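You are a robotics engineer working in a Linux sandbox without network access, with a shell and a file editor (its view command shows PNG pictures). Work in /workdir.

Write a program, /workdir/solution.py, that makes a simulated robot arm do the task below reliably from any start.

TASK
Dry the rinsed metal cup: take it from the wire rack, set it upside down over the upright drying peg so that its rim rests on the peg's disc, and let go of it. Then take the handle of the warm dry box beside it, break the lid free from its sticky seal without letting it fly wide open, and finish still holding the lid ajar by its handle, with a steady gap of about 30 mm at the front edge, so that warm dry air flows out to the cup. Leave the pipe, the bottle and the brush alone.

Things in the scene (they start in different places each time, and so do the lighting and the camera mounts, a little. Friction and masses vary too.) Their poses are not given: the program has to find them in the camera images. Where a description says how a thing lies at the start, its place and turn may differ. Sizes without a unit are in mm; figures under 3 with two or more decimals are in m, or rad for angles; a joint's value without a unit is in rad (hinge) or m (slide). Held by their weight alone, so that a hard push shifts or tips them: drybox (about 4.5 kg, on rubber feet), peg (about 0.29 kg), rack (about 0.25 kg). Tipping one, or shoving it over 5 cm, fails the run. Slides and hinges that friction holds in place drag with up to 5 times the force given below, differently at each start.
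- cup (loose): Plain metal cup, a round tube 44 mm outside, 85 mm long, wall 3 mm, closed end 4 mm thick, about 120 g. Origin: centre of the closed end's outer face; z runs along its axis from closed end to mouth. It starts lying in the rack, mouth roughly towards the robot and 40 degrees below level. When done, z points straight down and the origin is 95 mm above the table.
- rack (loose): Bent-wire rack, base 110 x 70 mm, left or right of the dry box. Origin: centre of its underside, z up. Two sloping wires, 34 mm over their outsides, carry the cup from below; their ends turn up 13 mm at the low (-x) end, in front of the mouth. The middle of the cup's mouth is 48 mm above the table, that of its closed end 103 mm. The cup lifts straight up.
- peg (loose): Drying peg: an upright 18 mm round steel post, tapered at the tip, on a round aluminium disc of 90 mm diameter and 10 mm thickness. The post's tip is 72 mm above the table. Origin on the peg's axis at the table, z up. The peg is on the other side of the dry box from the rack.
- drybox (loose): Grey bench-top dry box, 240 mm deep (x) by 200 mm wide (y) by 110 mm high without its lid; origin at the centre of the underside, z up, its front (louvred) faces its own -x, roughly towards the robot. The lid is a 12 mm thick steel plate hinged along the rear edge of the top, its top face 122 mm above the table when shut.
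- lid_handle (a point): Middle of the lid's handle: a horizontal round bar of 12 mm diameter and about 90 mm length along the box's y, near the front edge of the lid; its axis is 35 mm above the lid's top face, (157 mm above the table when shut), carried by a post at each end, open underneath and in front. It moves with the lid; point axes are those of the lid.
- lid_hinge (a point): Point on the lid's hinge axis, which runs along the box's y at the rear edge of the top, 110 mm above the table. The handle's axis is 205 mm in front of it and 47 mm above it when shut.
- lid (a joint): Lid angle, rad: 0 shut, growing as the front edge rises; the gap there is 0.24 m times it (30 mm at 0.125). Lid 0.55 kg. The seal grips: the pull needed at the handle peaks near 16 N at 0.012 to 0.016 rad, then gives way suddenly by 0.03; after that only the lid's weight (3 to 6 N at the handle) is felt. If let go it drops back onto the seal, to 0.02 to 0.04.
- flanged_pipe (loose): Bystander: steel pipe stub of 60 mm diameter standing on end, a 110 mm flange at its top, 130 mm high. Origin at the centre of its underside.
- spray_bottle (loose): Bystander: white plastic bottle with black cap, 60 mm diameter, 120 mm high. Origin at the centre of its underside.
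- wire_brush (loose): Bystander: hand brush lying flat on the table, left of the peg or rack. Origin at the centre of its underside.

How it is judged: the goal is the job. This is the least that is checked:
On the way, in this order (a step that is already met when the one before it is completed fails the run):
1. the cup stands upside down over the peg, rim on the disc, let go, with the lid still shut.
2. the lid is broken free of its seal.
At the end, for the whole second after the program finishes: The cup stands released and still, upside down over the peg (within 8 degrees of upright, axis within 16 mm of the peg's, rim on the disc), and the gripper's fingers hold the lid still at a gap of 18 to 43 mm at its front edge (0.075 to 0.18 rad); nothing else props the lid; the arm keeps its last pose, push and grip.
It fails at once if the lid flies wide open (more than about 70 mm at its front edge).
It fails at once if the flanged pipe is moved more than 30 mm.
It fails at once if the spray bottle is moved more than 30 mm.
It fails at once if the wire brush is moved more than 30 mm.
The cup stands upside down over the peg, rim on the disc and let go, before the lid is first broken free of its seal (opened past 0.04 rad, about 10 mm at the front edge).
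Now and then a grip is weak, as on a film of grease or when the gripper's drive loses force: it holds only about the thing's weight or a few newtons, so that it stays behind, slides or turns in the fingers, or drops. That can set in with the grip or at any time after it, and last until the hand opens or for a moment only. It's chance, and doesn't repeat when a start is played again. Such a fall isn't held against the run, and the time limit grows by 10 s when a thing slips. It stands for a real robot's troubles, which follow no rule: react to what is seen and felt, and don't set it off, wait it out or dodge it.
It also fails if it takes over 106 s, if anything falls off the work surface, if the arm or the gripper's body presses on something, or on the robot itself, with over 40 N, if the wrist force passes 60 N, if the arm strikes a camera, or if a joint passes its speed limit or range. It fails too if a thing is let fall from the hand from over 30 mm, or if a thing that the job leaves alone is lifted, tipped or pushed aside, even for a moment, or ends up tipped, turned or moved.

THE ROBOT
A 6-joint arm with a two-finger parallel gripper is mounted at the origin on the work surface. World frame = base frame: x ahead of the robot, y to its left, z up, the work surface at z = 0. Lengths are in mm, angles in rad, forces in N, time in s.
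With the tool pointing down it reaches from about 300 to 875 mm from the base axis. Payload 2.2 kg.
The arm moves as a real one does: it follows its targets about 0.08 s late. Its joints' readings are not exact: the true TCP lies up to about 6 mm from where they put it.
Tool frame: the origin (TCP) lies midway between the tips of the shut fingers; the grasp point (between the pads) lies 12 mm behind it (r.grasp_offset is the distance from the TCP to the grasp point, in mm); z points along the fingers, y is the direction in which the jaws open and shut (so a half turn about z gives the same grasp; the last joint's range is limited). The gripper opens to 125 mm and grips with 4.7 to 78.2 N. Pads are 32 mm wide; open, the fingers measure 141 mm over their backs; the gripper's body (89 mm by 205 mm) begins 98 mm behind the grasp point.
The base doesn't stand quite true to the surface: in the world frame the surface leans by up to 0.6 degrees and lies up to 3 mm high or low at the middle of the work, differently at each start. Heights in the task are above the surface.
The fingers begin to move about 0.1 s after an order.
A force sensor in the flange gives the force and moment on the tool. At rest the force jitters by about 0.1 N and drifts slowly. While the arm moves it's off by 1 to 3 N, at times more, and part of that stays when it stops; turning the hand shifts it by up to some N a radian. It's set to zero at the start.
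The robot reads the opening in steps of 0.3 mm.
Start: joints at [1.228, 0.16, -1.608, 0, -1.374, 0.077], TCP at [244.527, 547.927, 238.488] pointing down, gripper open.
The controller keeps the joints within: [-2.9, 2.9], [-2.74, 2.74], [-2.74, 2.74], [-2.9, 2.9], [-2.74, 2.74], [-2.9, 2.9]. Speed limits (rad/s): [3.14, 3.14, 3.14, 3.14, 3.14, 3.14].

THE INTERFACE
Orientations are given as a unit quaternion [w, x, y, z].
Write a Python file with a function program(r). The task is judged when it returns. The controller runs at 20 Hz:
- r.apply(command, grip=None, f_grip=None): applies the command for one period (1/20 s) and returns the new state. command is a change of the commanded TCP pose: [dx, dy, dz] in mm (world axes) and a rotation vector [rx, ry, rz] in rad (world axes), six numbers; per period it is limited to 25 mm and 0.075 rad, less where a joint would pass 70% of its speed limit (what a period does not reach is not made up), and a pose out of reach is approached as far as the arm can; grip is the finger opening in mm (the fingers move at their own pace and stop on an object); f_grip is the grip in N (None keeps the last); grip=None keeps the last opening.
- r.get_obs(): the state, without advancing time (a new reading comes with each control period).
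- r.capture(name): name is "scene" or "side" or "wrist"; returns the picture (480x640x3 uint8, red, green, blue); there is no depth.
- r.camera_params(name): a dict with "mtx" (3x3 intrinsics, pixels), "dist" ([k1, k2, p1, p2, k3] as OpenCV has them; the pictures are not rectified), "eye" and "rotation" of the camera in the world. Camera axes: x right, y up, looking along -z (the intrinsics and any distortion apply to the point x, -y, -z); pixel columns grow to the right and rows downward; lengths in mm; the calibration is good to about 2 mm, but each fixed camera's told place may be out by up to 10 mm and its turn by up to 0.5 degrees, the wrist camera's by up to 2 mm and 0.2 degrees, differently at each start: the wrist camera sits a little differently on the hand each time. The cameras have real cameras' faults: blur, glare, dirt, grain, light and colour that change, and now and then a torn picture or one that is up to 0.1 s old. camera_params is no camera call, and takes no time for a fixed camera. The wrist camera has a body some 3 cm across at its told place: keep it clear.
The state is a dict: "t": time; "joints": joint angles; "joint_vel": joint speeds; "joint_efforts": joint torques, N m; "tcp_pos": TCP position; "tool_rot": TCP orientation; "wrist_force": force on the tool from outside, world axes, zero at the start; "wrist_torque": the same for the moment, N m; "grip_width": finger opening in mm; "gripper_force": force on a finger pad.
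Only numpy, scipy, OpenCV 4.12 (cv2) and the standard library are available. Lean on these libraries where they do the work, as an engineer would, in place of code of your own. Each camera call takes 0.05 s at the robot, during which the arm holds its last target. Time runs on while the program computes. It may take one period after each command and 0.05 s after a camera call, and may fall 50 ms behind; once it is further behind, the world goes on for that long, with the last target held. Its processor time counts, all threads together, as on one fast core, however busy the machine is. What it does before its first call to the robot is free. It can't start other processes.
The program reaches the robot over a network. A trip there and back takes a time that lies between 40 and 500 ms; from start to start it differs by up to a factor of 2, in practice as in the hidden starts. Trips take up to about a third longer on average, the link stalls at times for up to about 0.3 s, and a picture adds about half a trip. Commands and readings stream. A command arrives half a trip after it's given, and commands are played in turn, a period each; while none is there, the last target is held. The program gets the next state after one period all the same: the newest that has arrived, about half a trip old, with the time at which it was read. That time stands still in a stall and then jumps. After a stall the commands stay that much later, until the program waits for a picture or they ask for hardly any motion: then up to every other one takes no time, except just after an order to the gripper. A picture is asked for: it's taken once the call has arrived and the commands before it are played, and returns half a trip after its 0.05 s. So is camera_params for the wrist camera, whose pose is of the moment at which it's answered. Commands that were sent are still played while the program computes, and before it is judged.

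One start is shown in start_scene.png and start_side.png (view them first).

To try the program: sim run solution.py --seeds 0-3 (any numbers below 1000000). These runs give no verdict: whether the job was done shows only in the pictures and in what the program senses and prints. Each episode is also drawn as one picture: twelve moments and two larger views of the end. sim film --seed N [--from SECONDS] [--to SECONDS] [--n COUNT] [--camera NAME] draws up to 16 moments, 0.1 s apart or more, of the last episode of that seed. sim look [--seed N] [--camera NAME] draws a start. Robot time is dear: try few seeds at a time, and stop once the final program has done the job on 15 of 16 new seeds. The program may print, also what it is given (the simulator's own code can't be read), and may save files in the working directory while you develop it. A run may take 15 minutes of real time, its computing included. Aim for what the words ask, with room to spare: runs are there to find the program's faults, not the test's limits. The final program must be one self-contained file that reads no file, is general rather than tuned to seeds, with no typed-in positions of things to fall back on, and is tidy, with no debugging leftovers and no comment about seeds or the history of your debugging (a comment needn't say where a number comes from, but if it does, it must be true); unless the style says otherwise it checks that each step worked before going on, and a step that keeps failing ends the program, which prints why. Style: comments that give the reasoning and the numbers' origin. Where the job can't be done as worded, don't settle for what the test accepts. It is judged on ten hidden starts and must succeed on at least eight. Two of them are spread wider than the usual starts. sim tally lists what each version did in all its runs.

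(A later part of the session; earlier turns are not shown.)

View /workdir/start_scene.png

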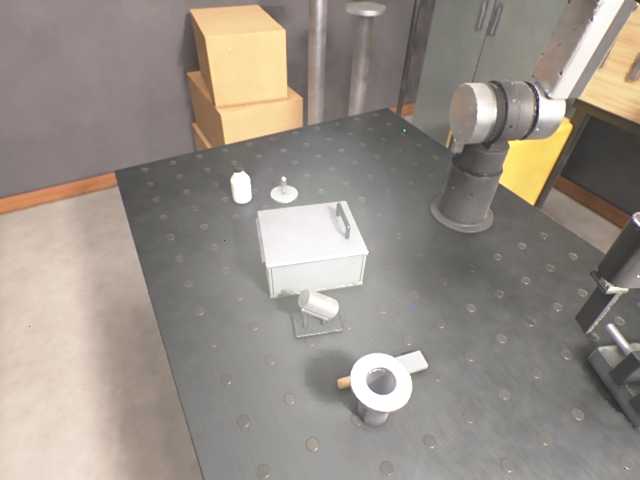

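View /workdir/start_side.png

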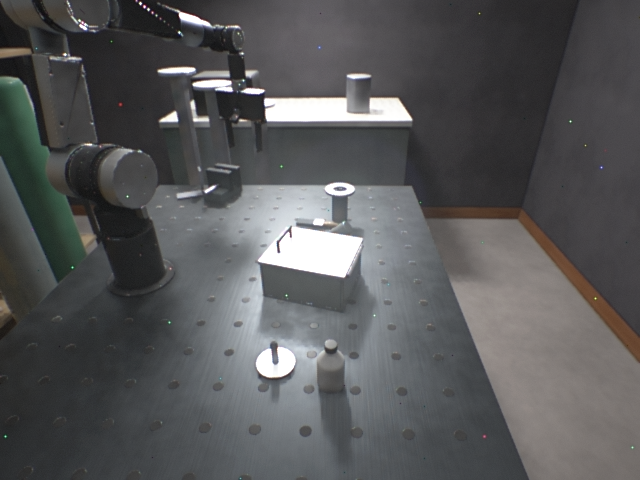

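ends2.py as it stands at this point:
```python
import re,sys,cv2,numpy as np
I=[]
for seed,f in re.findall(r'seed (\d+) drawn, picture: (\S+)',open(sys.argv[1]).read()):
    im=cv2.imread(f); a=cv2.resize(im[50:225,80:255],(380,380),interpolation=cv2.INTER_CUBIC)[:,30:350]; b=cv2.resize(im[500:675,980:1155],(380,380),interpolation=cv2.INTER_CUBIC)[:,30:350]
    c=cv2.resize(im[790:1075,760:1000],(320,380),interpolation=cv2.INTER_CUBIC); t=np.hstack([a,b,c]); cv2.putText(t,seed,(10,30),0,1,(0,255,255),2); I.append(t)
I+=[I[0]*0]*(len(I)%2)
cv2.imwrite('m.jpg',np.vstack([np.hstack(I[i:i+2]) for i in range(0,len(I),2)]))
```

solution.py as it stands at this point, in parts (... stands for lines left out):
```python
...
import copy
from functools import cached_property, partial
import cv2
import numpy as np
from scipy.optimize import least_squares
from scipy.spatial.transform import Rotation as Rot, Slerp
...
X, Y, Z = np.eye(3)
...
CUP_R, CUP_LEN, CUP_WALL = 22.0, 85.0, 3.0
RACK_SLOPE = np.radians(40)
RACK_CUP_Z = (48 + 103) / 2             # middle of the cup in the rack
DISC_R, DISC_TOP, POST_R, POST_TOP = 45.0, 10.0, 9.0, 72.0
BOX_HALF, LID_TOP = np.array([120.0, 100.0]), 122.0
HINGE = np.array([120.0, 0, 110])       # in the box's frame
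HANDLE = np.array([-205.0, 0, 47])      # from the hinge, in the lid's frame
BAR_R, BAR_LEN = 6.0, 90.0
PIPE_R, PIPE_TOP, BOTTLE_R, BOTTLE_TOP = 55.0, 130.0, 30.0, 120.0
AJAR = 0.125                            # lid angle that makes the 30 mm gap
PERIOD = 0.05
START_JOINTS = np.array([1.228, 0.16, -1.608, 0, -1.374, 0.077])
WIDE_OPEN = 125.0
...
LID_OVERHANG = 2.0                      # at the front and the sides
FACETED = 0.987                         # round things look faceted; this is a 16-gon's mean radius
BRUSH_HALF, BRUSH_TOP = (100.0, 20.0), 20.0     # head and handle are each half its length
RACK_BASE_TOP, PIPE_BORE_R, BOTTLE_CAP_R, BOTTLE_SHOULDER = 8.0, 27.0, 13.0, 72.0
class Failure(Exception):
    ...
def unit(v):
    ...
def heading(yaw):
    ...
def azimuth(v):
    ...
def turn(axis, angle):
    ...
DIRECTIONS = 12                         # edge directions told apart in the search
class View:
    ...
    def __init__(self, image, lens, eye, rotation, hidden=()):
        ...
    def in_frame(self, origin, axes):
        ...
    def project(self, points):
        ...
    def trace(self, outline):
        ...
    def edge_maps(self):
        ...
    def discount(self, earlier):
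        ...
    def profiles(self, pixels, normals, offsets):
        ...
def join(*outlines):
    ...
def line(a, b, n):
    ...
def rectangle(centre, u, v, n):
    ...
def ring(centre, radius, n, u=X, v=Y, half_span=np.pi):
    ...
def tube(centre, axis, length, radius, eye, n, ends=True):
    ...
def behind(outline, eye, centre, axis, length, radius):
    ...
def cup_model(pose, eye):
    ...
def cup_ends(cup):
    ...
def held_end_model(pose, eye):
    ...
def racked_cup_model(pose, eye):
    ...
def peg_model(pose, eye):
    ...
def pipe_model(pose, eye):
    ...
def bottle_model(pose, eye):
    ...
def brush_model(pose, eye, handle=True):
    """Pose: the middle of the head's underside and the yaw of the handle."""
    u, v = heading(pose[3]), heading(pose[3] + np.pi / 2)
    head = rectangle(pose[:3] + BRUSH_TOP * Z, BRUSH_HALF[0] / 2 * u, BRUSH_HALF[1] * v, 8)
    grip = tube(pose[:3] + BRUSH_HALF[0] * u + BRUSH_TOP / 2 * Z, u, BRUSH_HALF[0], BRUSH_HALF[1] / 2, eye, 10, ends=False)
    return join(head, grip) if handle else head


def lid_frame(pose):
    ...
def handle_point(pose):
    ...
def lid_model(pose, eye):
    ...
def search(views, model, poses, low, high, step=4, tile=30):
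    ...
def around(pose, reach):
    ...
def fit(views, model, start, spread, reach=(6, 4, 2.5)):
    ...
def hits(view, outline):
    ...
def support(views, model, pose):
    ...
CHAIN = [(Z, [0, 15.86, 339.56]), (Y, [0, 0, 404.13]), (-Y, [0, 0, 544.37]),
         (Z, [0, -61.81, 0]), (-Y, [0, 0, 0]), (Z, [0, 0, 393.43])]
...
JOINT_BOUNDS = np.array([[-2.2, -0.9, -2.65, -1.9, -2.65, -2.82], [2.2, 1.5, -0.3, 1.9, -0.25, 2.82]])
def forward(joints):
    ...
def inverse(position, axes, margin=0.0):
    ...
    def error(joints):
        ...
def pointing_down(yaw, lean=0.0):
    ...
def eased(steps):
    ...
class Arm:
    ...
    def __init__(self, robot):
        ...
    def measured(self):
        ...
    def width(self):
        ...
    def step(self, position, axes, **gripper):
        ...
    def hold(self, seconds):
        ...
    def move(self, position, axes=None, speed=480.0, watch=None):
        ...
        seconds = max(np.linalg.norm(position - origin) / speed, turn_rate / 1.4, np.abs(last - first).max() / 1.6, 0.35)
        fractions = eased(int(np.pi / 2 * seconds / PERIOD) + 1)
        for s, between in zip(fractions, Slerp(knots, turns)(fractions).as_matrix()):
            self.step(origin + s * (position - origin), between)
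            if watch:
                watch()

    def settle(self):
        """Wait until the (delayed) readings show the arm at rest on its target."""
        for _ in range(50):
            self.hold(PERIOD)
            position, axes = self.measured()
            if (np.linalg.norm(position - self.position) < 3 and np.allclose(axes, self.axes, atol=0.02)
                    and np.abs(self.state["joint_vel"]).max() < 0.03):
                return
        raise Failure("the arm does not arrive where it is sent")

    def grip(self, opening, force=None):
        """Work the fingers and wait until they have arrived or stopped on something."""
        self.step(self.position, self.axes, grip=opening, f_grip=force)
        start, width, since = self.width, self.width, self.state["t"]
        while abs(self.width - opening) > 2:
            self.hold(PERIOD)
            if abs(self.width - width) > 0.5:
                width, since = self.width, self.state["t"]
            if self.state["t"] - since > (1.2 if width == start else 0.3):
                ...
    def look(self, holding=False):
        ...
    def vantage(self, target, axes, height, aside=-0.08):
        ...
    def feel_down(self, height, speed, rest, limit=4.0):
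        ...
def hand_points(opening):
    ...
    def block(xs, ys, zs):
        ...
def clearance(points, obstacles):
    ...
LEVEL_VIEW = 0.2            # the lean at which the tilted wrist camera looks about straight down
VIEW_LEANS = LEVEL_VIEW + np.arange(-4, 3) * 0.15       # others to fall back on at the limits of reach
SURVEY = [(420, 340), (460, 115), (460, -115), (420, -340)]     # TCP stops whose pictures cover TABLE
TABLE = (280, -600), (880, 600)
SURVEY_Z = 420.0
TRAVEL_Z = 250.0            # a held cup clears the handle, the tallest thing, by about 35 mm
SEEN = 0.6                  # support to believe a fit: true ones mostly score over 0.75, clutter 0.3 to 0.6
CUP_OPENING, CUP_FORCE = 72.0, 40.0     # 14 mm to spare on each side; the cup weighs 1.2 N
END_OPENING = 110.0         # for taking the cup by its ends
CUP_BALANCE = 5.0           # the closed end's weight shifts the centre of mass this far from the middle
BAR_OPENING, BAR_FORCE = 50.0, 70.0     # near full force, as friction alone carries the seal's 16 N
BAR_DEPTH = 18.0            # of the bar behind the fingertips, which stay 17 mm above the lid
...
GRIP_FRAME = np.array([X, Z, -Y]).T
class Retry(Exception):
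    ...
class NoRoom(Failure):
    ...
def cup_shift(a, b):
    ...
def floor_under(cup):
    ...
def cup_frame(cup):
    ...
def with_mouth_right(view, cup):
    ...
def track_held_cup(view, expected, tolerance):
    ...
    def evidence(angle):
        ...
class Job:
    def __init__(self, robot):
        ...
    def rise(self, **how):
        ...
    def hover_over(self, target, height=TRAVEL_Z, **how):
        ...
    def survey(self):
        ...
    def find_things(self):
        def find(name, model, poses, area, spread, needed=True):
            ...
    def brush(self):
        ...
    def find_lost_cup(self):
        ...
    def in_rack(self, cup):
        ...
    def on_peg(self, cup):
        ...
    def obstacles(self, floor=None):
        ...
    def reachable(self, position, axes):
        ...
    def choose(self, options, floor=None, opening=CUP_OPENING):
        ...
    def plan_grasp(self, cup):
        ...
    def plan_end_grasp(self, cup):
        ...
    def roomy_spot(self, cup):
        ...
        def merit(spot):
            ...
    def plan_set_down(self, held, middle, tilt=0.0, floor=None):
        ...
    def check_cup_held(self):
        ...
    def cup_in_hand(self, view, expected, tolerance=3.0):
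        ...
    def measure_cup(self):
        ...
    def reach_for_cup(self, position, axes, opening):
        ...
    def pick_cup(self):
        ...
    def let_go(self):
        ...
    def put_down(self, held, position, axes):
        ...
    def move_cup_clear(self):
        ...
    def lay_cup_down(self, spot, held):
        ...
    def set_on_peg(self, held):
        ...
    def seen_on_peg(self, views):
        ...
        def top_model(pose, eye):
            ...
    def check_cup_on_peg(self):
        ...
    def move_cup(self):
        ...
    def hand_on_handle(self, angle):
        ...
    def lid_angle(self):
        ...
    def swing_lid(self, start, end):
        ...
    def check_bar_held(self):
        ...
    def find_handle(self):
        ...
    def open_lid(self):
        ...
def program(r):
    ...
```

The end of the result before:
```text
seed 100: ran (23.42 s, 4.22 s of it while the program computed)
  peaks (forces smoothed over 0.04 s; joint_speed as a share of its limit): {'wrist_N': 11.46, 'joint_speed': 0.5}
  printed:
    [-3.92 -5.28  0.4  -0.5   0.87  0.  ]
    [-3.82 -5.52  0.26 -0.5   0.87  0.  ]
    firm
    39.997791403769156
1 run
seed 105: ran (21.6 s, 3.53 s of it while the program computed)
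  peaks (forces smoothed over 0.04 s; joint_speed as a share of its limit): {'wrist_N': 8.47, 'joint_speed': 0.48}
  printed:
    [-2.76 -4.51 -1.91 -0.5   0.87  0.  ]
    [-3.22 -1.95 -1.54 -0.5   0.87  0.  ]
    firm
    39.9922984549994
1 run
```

```bash
cd /workdir; sim run solution.py --seeds 108-115 | tee b.txt | grep -v drawn; python3 ends2.py b.txt
```

View /workdir/m.jpg

```text
seed 108: ran (46.1 s, 4.41 s of it while the program computed)
  peaks (forces smoothed over 0.04 s; joint_speed as a share of its limit): {'wrist_N': 11.57, 'joint_speed': 0.5}
  printed:
    Done: the cup is on the peg and the lid is held 30 mm ajar.
seed 109: ran (46.38 s, 4.23 s of it while the program computed)
  peaks (forces smoothed over 0.04 s; joint_speed as a share of its limit): {'wrist_N': 12.87, 'joint_speed': 0.48}
  printed:
    Stopped: the arm does not arrive where it is sent.
seed 110: ran (48.63 s, 4.28 s of it while the program computed)
  peaks (forces smoothed over 0.04 s; joint_speed as a share of its limit): {'wrist_N': 17.0, 'joint_speed': 0.56}
  printed:
    Done: the cup is on the peg and the lid is held 30 mm ajar.
seed 111: ran (44.41 s, 3.57 s of it while the program computed)
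  peaks (forces smoothed over 0.04 s; joint_speed as a share of its limit): {'wrist_N': 15.99, 'joint_speed': 0.46}
  printed:
    Done: the cup is on the peg and the lid is held 28 mm ajar.
seed 112: ran (46.34 s, 3.8 s of it while the program computed)
  peaks (forces smoothed over 0.04 s; joint_speed as a share of its limit): {'wrist_N': 13.58, 'joint_speed': 0.5}
  printed:
    Done: the cup is on the peg and the lid is held 30 mm ajar.
seed 113: ran (45.51 s, 3.33 s of it while the program computed)
  peaks (forces smoothed over 0.04 s; joint_speed as a share of its limit): {'wrist_N': 16.16, 'joint_speed': 0.58}
  printed:
    Done: the cup is on the peg and the lid is held 28 mm ajar.
seed 114: ran (49.93 s, 3.36 s of it while the program computed)
  peaks (forces smoothed over 0.04 s; joint_speed as a share of its limit): {'wrist_N': 15.86, 'joint_speed': 0.51}
  printed:
    Done: the cup is on the peg and the lid is held 30 mm ajar.
seed 115: ran (48.27 s, 3.62 s of it while the program computed)
  peaks (forces smoothed over 0.04 s; joint_speed as a share of its limit): {'wrist_N': 11.3, 'joint_speed': 0.5}
  printed:
    Done: the cup is on the peg and the lid is held 30 mm ajar.
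8 run
```

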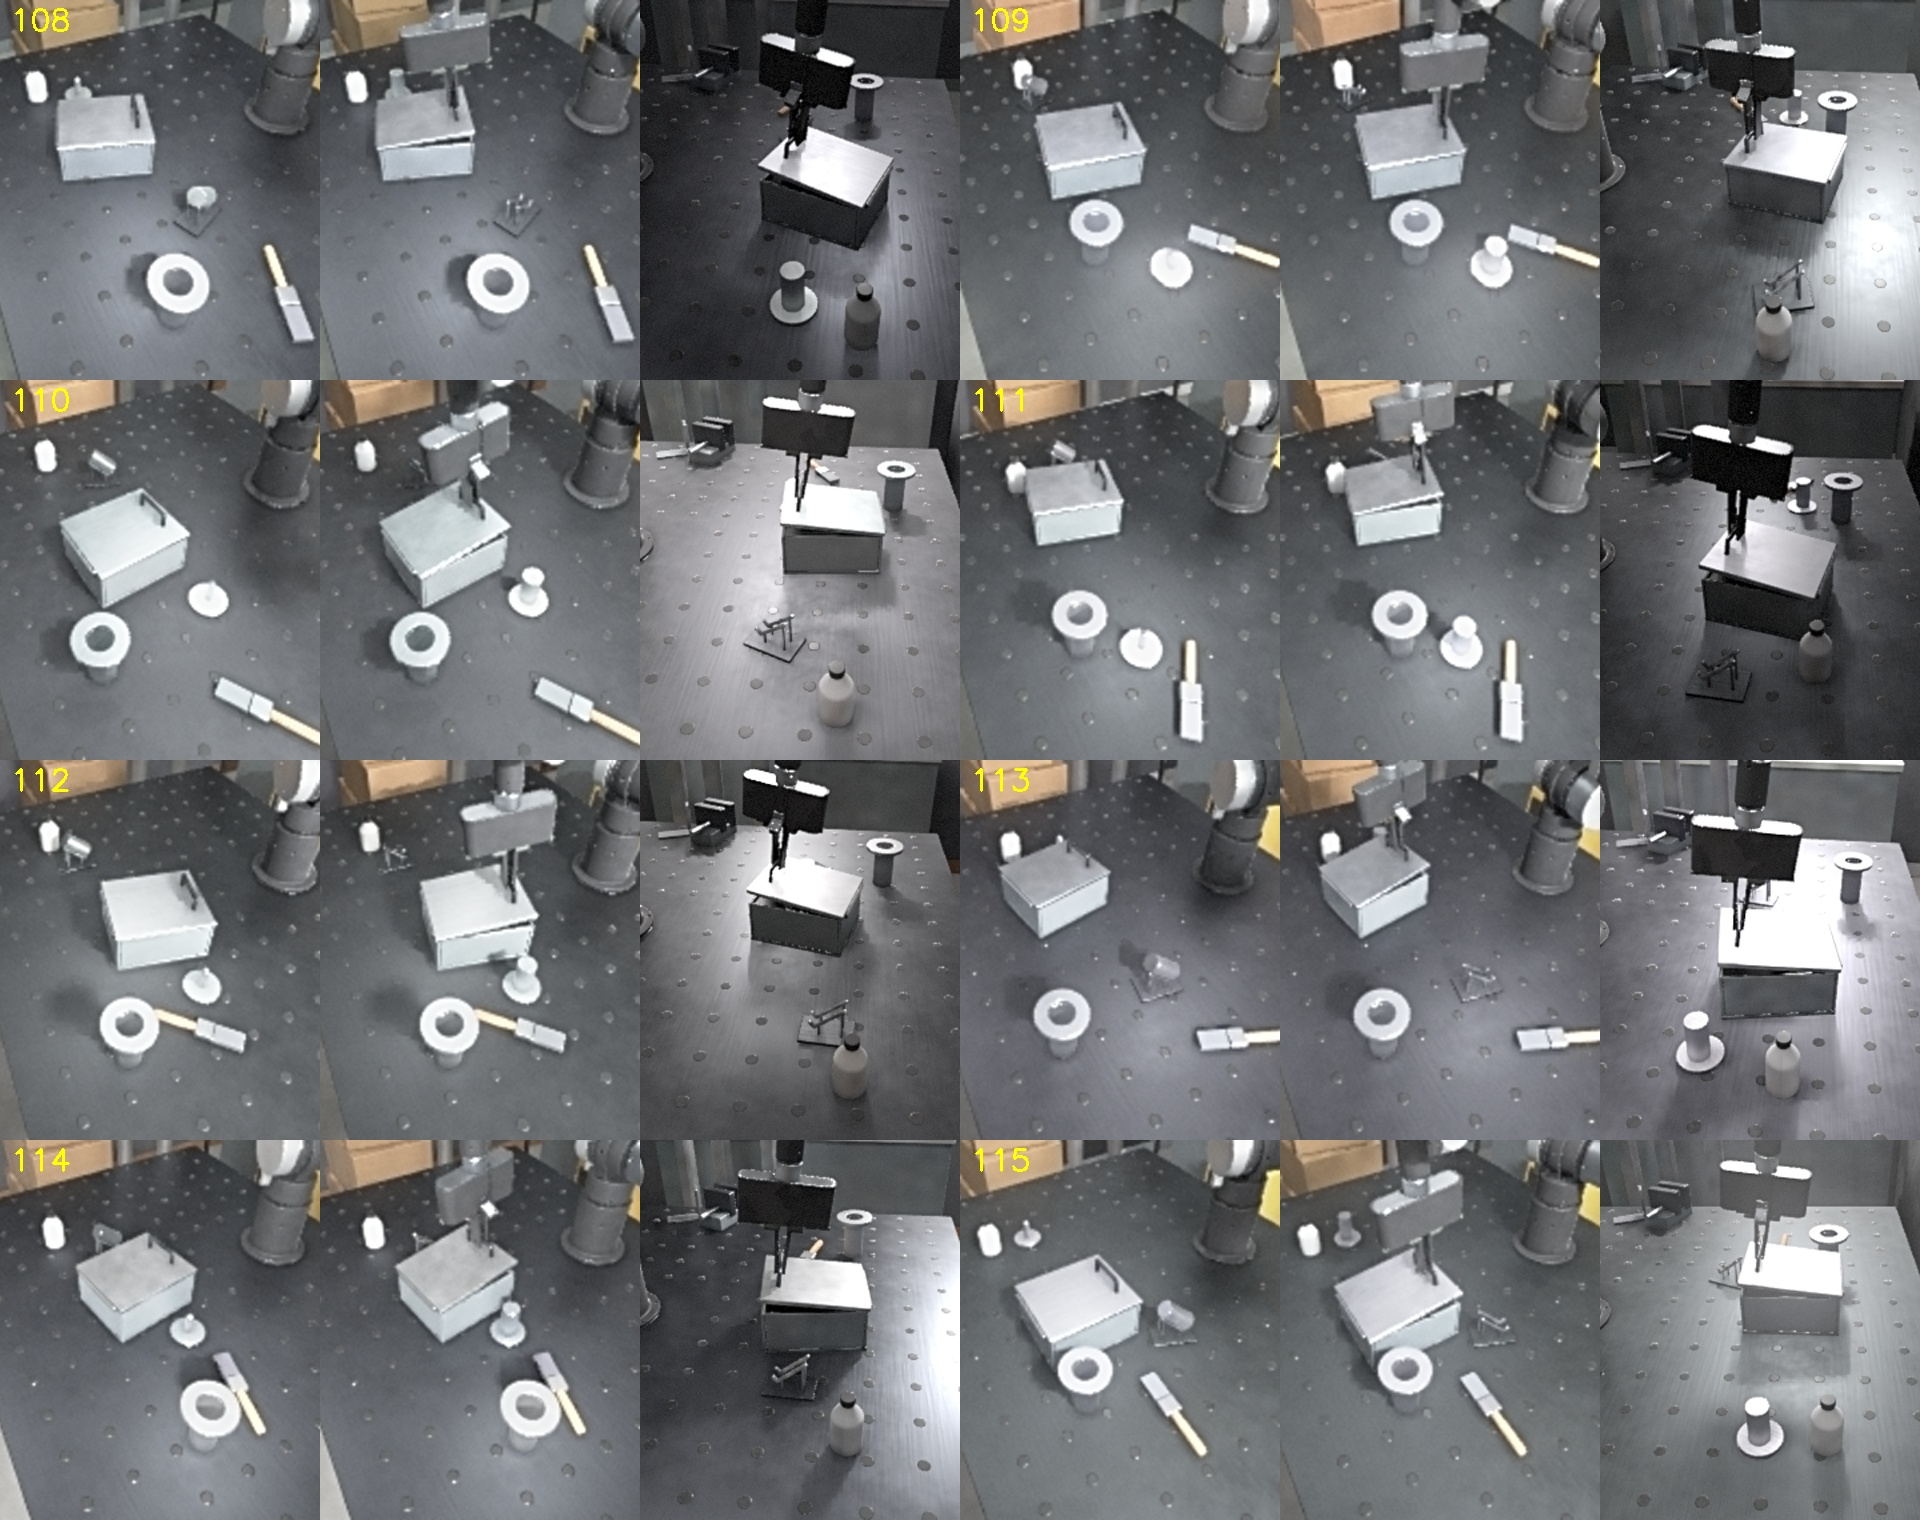

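```bash
cd /workdir; cat solution.py > probe.py; cat >> probe.py <<'E'

_s=Arm.settle
def st(a):
    try: _s(a)
    finally:
        if a.state['t']>34:
            p,x=a.measured(); print(round(a.state['t'],1),((p-a.position)@x).round(1),np.abs(x-a.axes).max().round(3),a.state['joint_vel'].round(3),(a.state['wrist_force']@x).round(1),a.width)
Arm.settle=st
_f=fit
def fit(v,m,*a,**k):
    p=_f(v,m,*a,**k)
    if m is lid_model and a[1][4]==0: print('lid',p.round(3),support(v,m,p))
    return p
E
sim run probe.py --seeds 109
```

```text
seed 109: ran (48.8 s, 3.55 s of it while the program computed)
  peaks (forces smoothed over 0.04 s; joint_speed as a share of its limit): {'wrist_N': 10.76, 'joint_speed': 0.48}
  printed:
    lid [ 5.37161e+02 -1.78140e+01  4.52600e+00 -2.44000e-01  0.00000e+00] 0.9922866385998038
    36.4 [-0.2 -0.2  1.7] 0.003 [ 0.012 -0.002  0.013 -0.01  -0.007 -0.022] [-0.6  0.1  0.4] 125.137
    lid [ 5.38122e+02 -1.71910e+01  4.39300e+00 -2.38000e-01  0.00000e+00] 0.9866210382752426
    37.7 [-0.4 -0.9  0.7] 0.003 [ 0.002 -0.009  0.019 -0.003  0.023 -0.001] [-0.9  0.1  1.1] 125.137
    lid [ 5.3790e+02 -1.6883e+01  2.5080e+00 -2.4100e-01  0.0000e+00] 0.9941779132809366
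    40.2 [ 0.2  0.  -0. ] 0.001 [ 0.001  0.005 -0.005  0.     0.015 -0.001] [-0.6  0.3  0.1] 49.99699999999999
    41.1 [ 0.2 -3.   0.1] 0.008 [ 0.001 -0.002 -0.001 -0.    -0.001 -0.   ] [-0.3 -7.  -6.6] 10.982
    47.2 [ 0.5 -3.1  2.1] 0.008 [ 0.001  0.001 -0.001  0.001  0.    -0.001] [-0.8 -7.1  2.1] 10.982
    Stopped: the arm does not arrive where it is sent.
seed 109 drawn, picture: /workdir/pics/film_65_109.png
1 run
```

```bash
cd /workdir; python3 - <<'E'
s=open('solution.py').read()
i=s.index("    def settle"); j=s.index('        raise Failure("the arm does not arrive')
s=s[:i]+'''    def settle(self):
        """Wait until the (delayed) readings show the arm at rest on its target.

        A load bends the arm by about 0.5 mm a newton, as when it grips the handle a little
        off centre, so once the delay has surely passed a larger miss is accepted.
        """
        for waited in np.arange(0, 2.5, PERIOD):
            self.hold(PERIOD)
            position, axes = self.measured()
            slack = 1 if waited < 0.8 else 3
            if (np.linalg.norm(position - self.position) < 3 * slack and np.allclose(axes, self.axes, atol=0.02 * slack)
                    and np.abs(self.state["joint_vel"]).max() < 0.03):
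                return
'''+s[j:]
a="BRUSH_HALF[0], BRUSH_HALF[1] / 2, eye, 10, ends=False)"
assert a in s
s=s.replace(a,"BRUSH_HALF[0], BRUSH_HALF[1] / 2,\n                eye, 10, ends=False)")
open('solution.py','w').write(s)
E
(sim run solution.py --seeds 109; sim run solution.py --seeds 200-207) | tee a.txt | grep -vE "drawn|printed"; python3 ends2.py a.txt
```

View /workdir/m.jpg

```text
seed 109: ran (49.11 s, 3.64 s of it while the program computed)
  peaks (forces smoothed over 0.04 s; joint_speed as a share of its limit): {'wrist_N': 12.33, 'joint_speed': 0.48}
    Done: the cup is on the peg and the lid is held 28 mm ajar.
1 run
seed 200: ran (47.57 s, 4.92 s of it while the program computed)
  peaks (forces smoothed over 0.04 s; joint_speed as a share of its limit): {'wrist_N': 13.49, 'joint_speed': 0.56}
    Done: the cup is on the peg and the lid is held 30 mm ajar.
seed 201: ran (48.2 s, 4.04 s of it while the program computed)
  peaks (forces smoothed over 0.04 s; joint_speed as a share of its limit): {'wrist_N': 11.65, 'joint_speed': 0.51}
    Done: the cup is on the peg and the lid is held 29 mm ajar.
seed 202: ran (47.15 s, 3.53 s of it while the program computed)
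  peaks (forces smoothed over 0.04 s; joint_speed as a share of its limit): {'wrist_N': 12.56, 'joint_speed': 0.58}
    Done: the cup is on the peg and the lid is held 30 mm ajar.
seed 203: ran (46.13 s, 4.23 s of it while the program computed)
  peaks (forces smoothed over 0.04 s; joint_speed as a share of its limit): {'wrist_N': 13.48, 'joint_speed': 0.52}
    Done: the cup is on the peg and the lid is held 31 mm ajar.
seed 204: ran (46.7 s, 4.37 s of it while the program computed)
  peaks (forces smoothed over 0.04 s; joint_speed as a share of its limit): {'wrist_N': 13.29, 'joint_speed': 0.5}
    Done: the cup is on the peg and the lid is held 30 mm ajar.
seed 205: ran (43.81 s, 3.42 s of it while the program computed)
  peaks (forces smoothed over 0.04 s; joint_speed as a share of its limit): {'wrist_N': 11.85, 'joint_speed': 0.5}
    Done: the cup is on the peg and the lid is held 30 mm ajar.
seed 206: ran (44.89 s, 3.87 s of it while the program computed)
  peaks (forces smoothed over 0.04 s; joint_speed as a share of its limit): {'wrist_N': 13.15, 'joint_speed': 0.47}
    Done: the cup is on the peg and the lid is held 30 mm ajar.
seed 207: ran (47.22 s, 4.36 s of it while the program computed)
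  peaks (forces smoothed over 0.04 s; joint_speed as a share of its limit): {'wrist_N': 10.97, 'joint_speed': 0.53}
    Done: the cup is on the peg and the lid is held 30 mm ajar.
8 run
```

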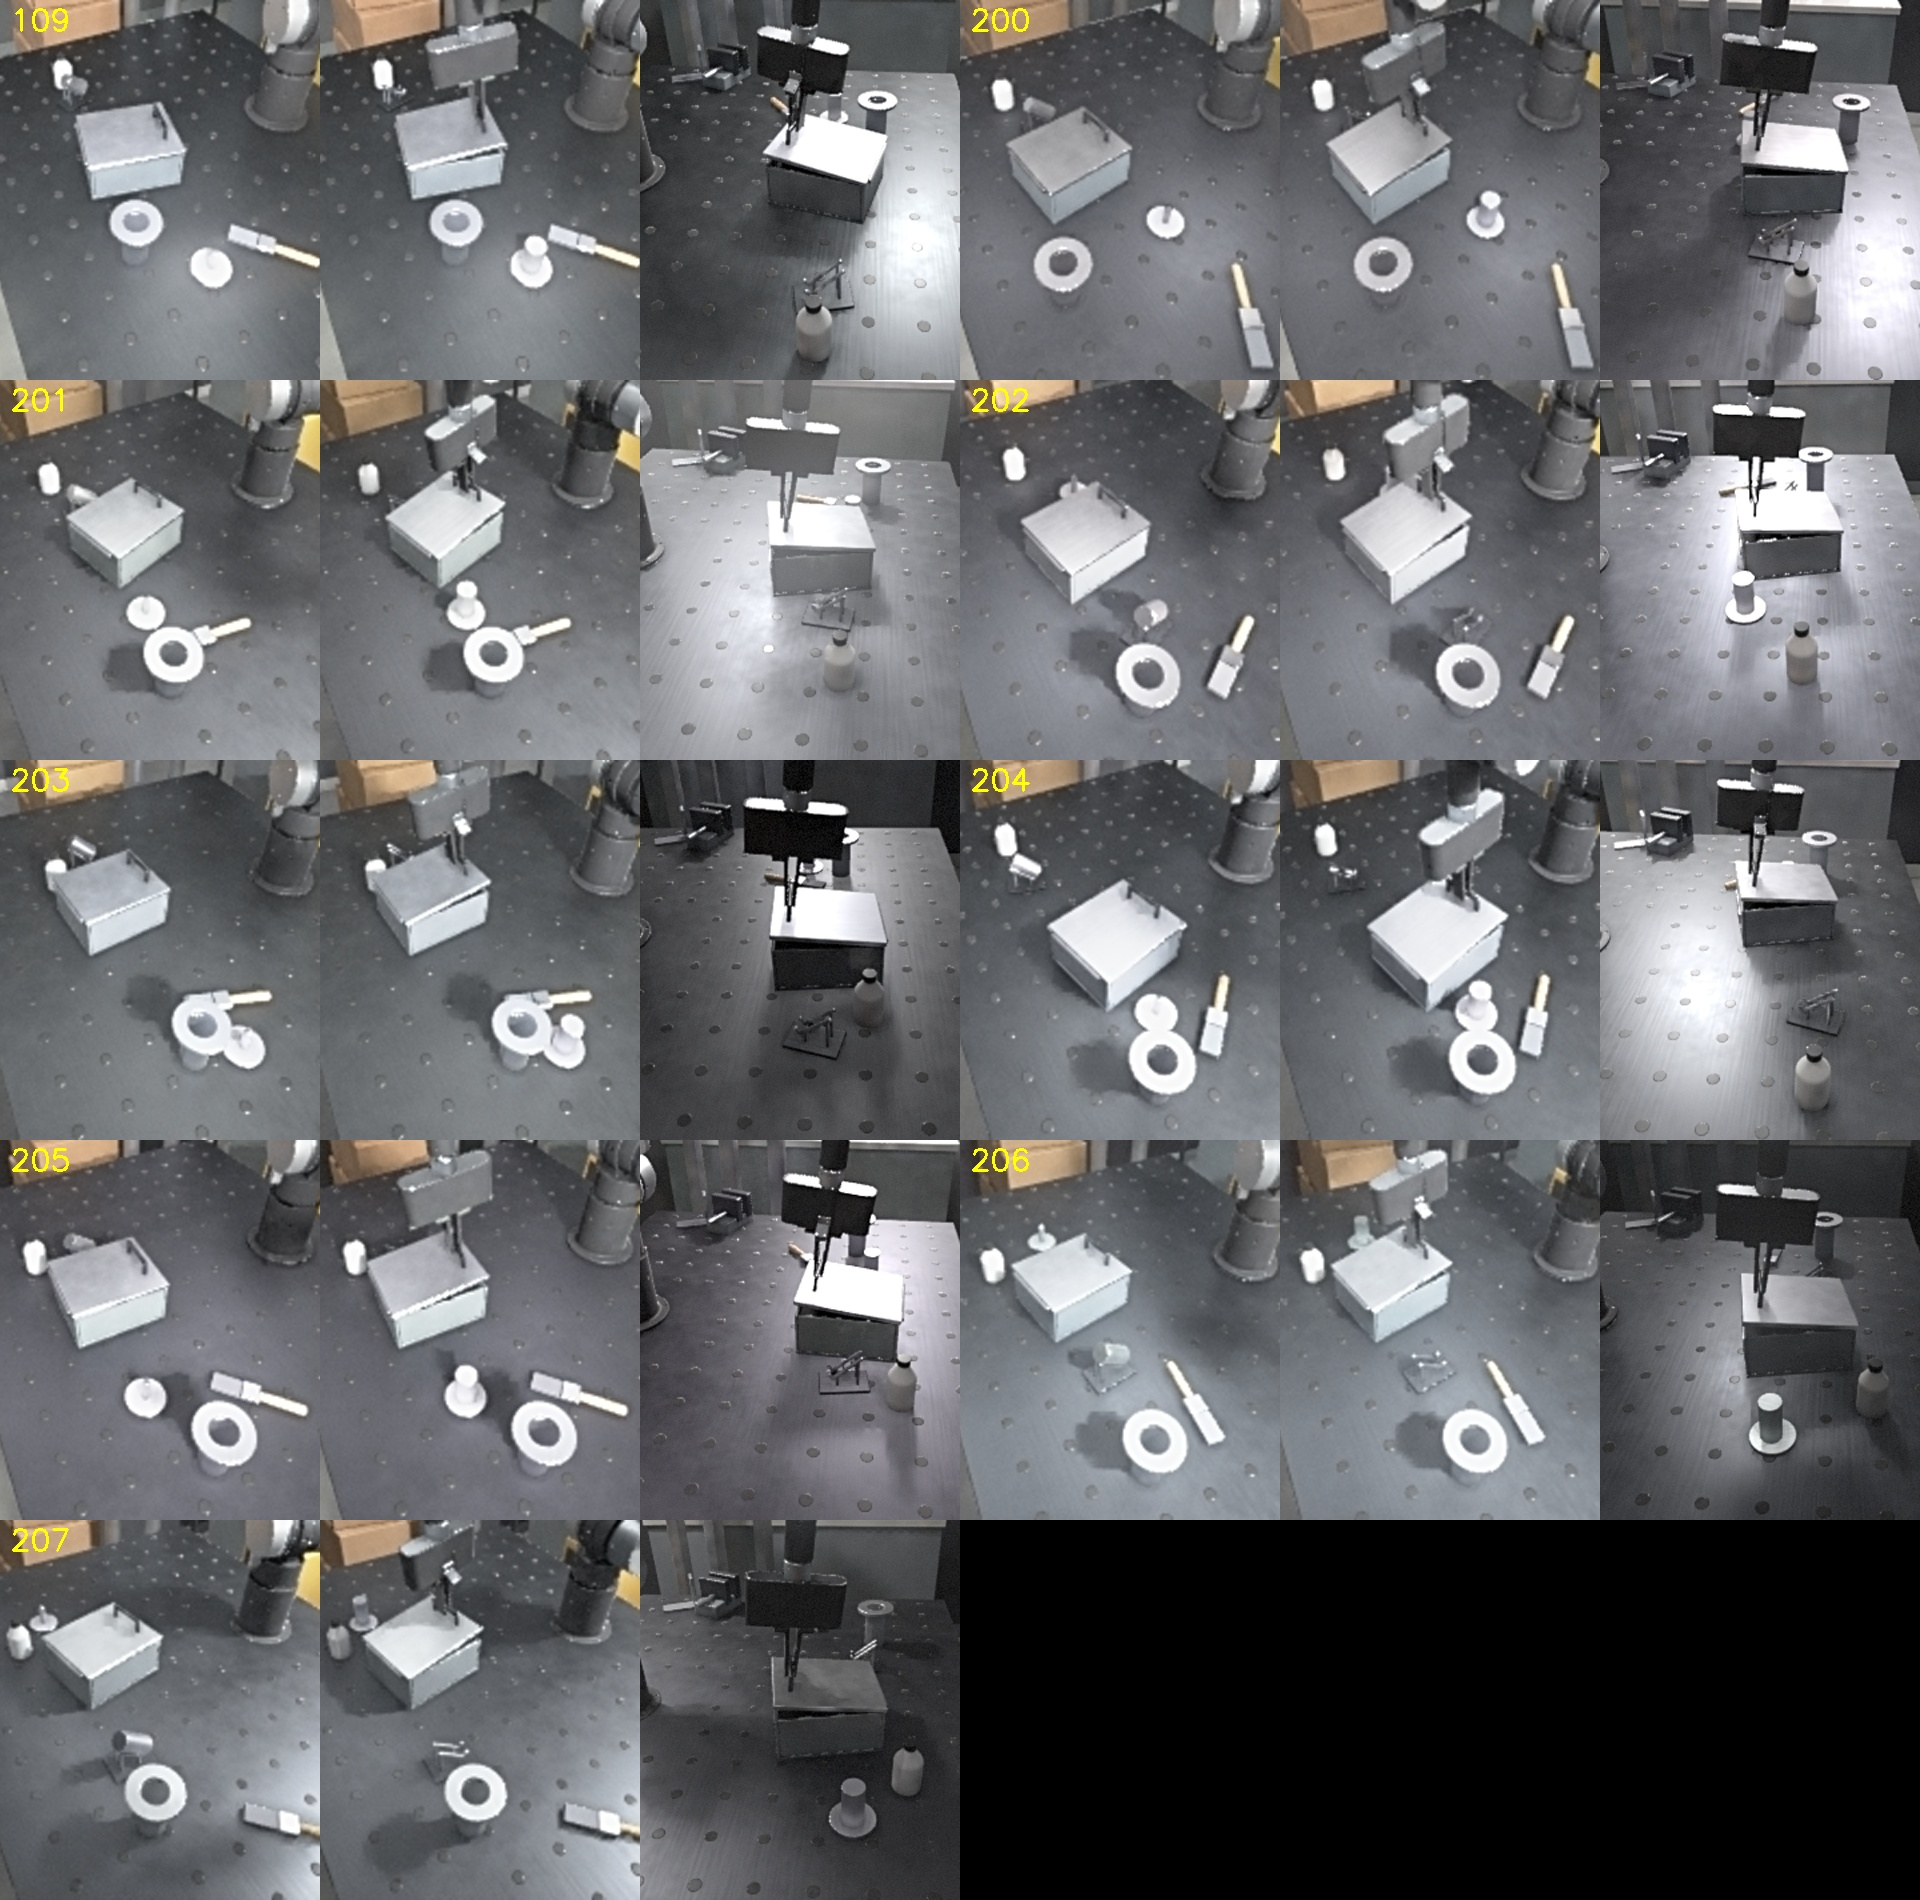

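```bash
cd /workdir; (cat solution.py; echo 'log=print'; cat inject.py plan.py) > devf.py; (sim run devf.py --seeds 1; sim run solution.py --seeds 208-215) | tee b.txt | grep -vE "drawn|printed"; python3 ends2.py b.txt; sim tally | tail -8 | cut -c1-220; grep -nE "print|open\(|import " solution.py
```

View /workdir/m.jpg

```text
seed 1: ran (98.66 s, 7.38 s of it while the program computed)
  peaks (forces smoothed over 0.04 s; joint_speed as a share of its limit): {'wrist_N': 20.27, 'joint_speed': 0.51}
    INJECT drop [560.3060827  369.30025079 162.74940233]
    Trying again: the cup is not between the fingers.
    Done: the cup is on the peg and the lid is held 29 mm ajar.
1 run
seed 208: ran (45.05 s, 3.81 s of it while the program computed)
  peaks (forces smoothed over 0.04 s; joint_speed as a share of its limit): {'wrist_N': 15.15, 'joint_speed': 0.6}
    Done: the cup is on the peg and the lid is held 29 mm ajar.
seed 209: ran (47.34 s, 4.1 s of it while the program computed)
  peaks (forces smoothed over 0.04 s; joint_speed as a share of its limit): {'wrist_N': 13.83, 'joint_speed': 0.55}
    Done: the cup is on the peg and the lid is held 30 mm ajar.
seed 210: ran (51.78 s, 4.51 s of it while the program computed)
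  peaks (forces smoothed over 0.04 s; joint_speed as a share of its limit): {'wrist_N': 14.56, 'joint_speed': 0.57}
    Done: the cup is on the peg and the lid is held 29 mm ajar.
seed 211: ran (53.08 s, 5.83 s of it while the program computed)
  peaks (forces smoothed over 0.04 s; joint_speed as a share of its limit): {'wrist_N': 12.73, 'joint_speed': 0.52}
    Trying again: the cup is not seen on the peg.
    Done: the cup is on the peg and the lid is held 30 mm ajar.
seed 212: ran (45.33 s, 3.0 s of it while the program computed)
  peaks (forces smoothed over 0.04 s; joint_speed as a share of its limit): {'wrist_N': 11.9, 'joint_speed': 0.49}
    Done: the cup is on the peg and the lid is held 29 mm ajar.
seed 213: ran (48.42 s, 4.7 s of it while the program computed)
  peaks (forces smoothed over 0.04 s; joint_speed as a share of its limit): {'wrist_N': 13.27, 'joint_speed': 0.46}
    Done: the cup is on the peg and the lid is held 30 mm ajar.
seed 214: ran (45.45 s, 3.38 s of it while the program computed)
  peaks (forces smoothed over 0.04 s; joint_speed as a share of its limit): {'wrist_N': 15.54, 'joint_speed': 0.39}
    Done: the cup is on the peg and the lid is held 25 mm ajar.
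seed 215: ran (48.28 s, 4.08 s of it while the program computed)
  peaks (forces smoothed over 0.04 s; joint_speed as a share of its limit): {'wrist_N': 13.54, 'joint_speed': 0.5}
    Done: the cup is on the peg and the lid is held 30 mm ajar.
8 run
version 7, devf.py: 6 runs, on seeds 0-5; peak wrist force 16 N, highest fall 178 mm, largest shift of a thing to be left alone 2 mm
version 8, devf.py: 6 runs, on seeds 1,6-10; peak wrist force 35 N, highest fall 167 mm, largest shift of a thing to be left alone 38 mm
version 9, devf.py: 5 runs, on seeds 1,6-8,10; peak wrist force 33 N, highest fall 179 mm, largest shift of a thing to be left alone 55 mm
version 10, solution.py: 16 runs, on seeds 100-115; peak wrist force 17 N, highest fall 0 mm, largest shift of a thing to be left alone 6 mm
version 11, probe.py: 2 runs, on seeds 100,105; peak wrist force 12 N, highest fall 0 mm, largest shift of a thing to be left alone 3 mm
version 12, probe.py: 1 runs, on seeds 109; peak wrist force 11 N, highest fall 0 mm, largest shift of a thing to be left alone 2 mm
version 13, solution.py as it stands: 17 runs, on seeds 109,200-215; peak wrist force 16 N, highest fall 0 mm, largest shift of a thing to be left alone 2 mm
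version 14, devf.py: 1 runs, on seeds 1; peak wrist force 20 N, highest fall 133 mm, largest shift of a thing to be left alone 35 mm
10:import copy
11:from functools import cached_property, partial
13:import cv2
14:import numpy as np
15:from scipy.optimize import least_squares
16:from scipy.spatial.transform import Rotation as Rot, Slerp
1031:            print(f"Done: the cup is on the peg and the lid is held {2 * BOX_HALF[0] * angle:.0f} mm ajar.")
1051:                    print(f"Trying again: {trouble}.")
1053:        print(f"Stopped: {failure}.")
```

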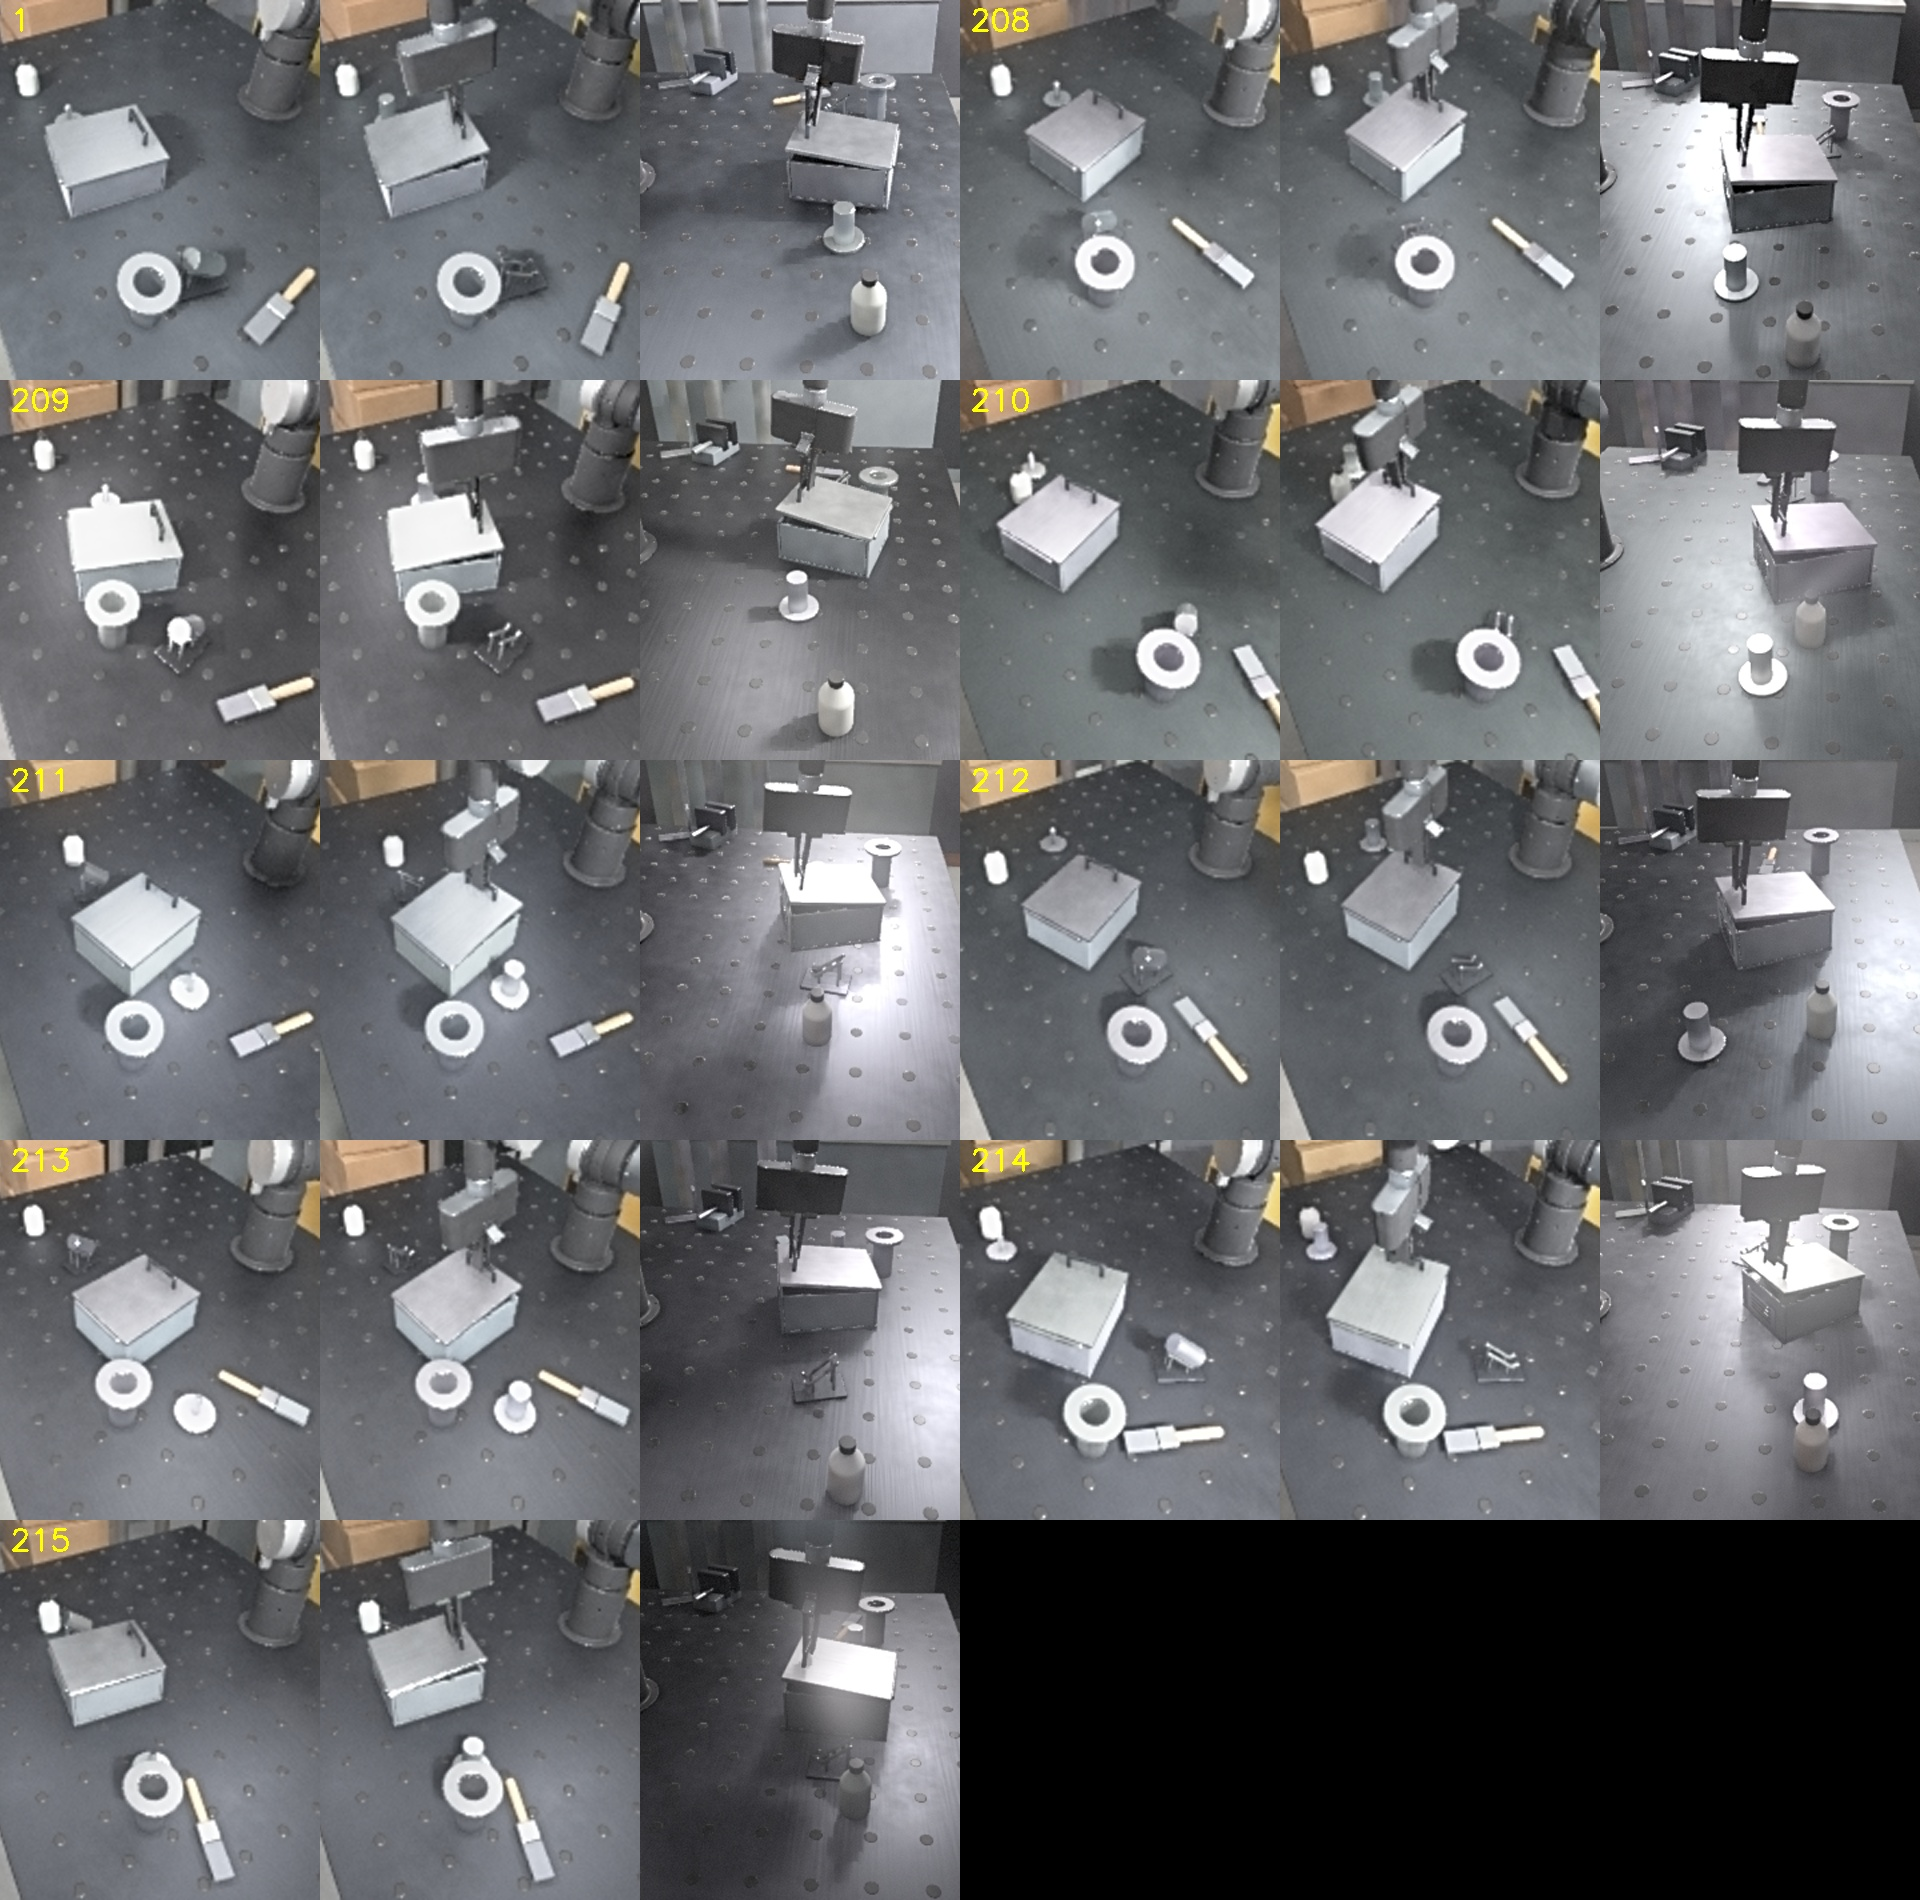

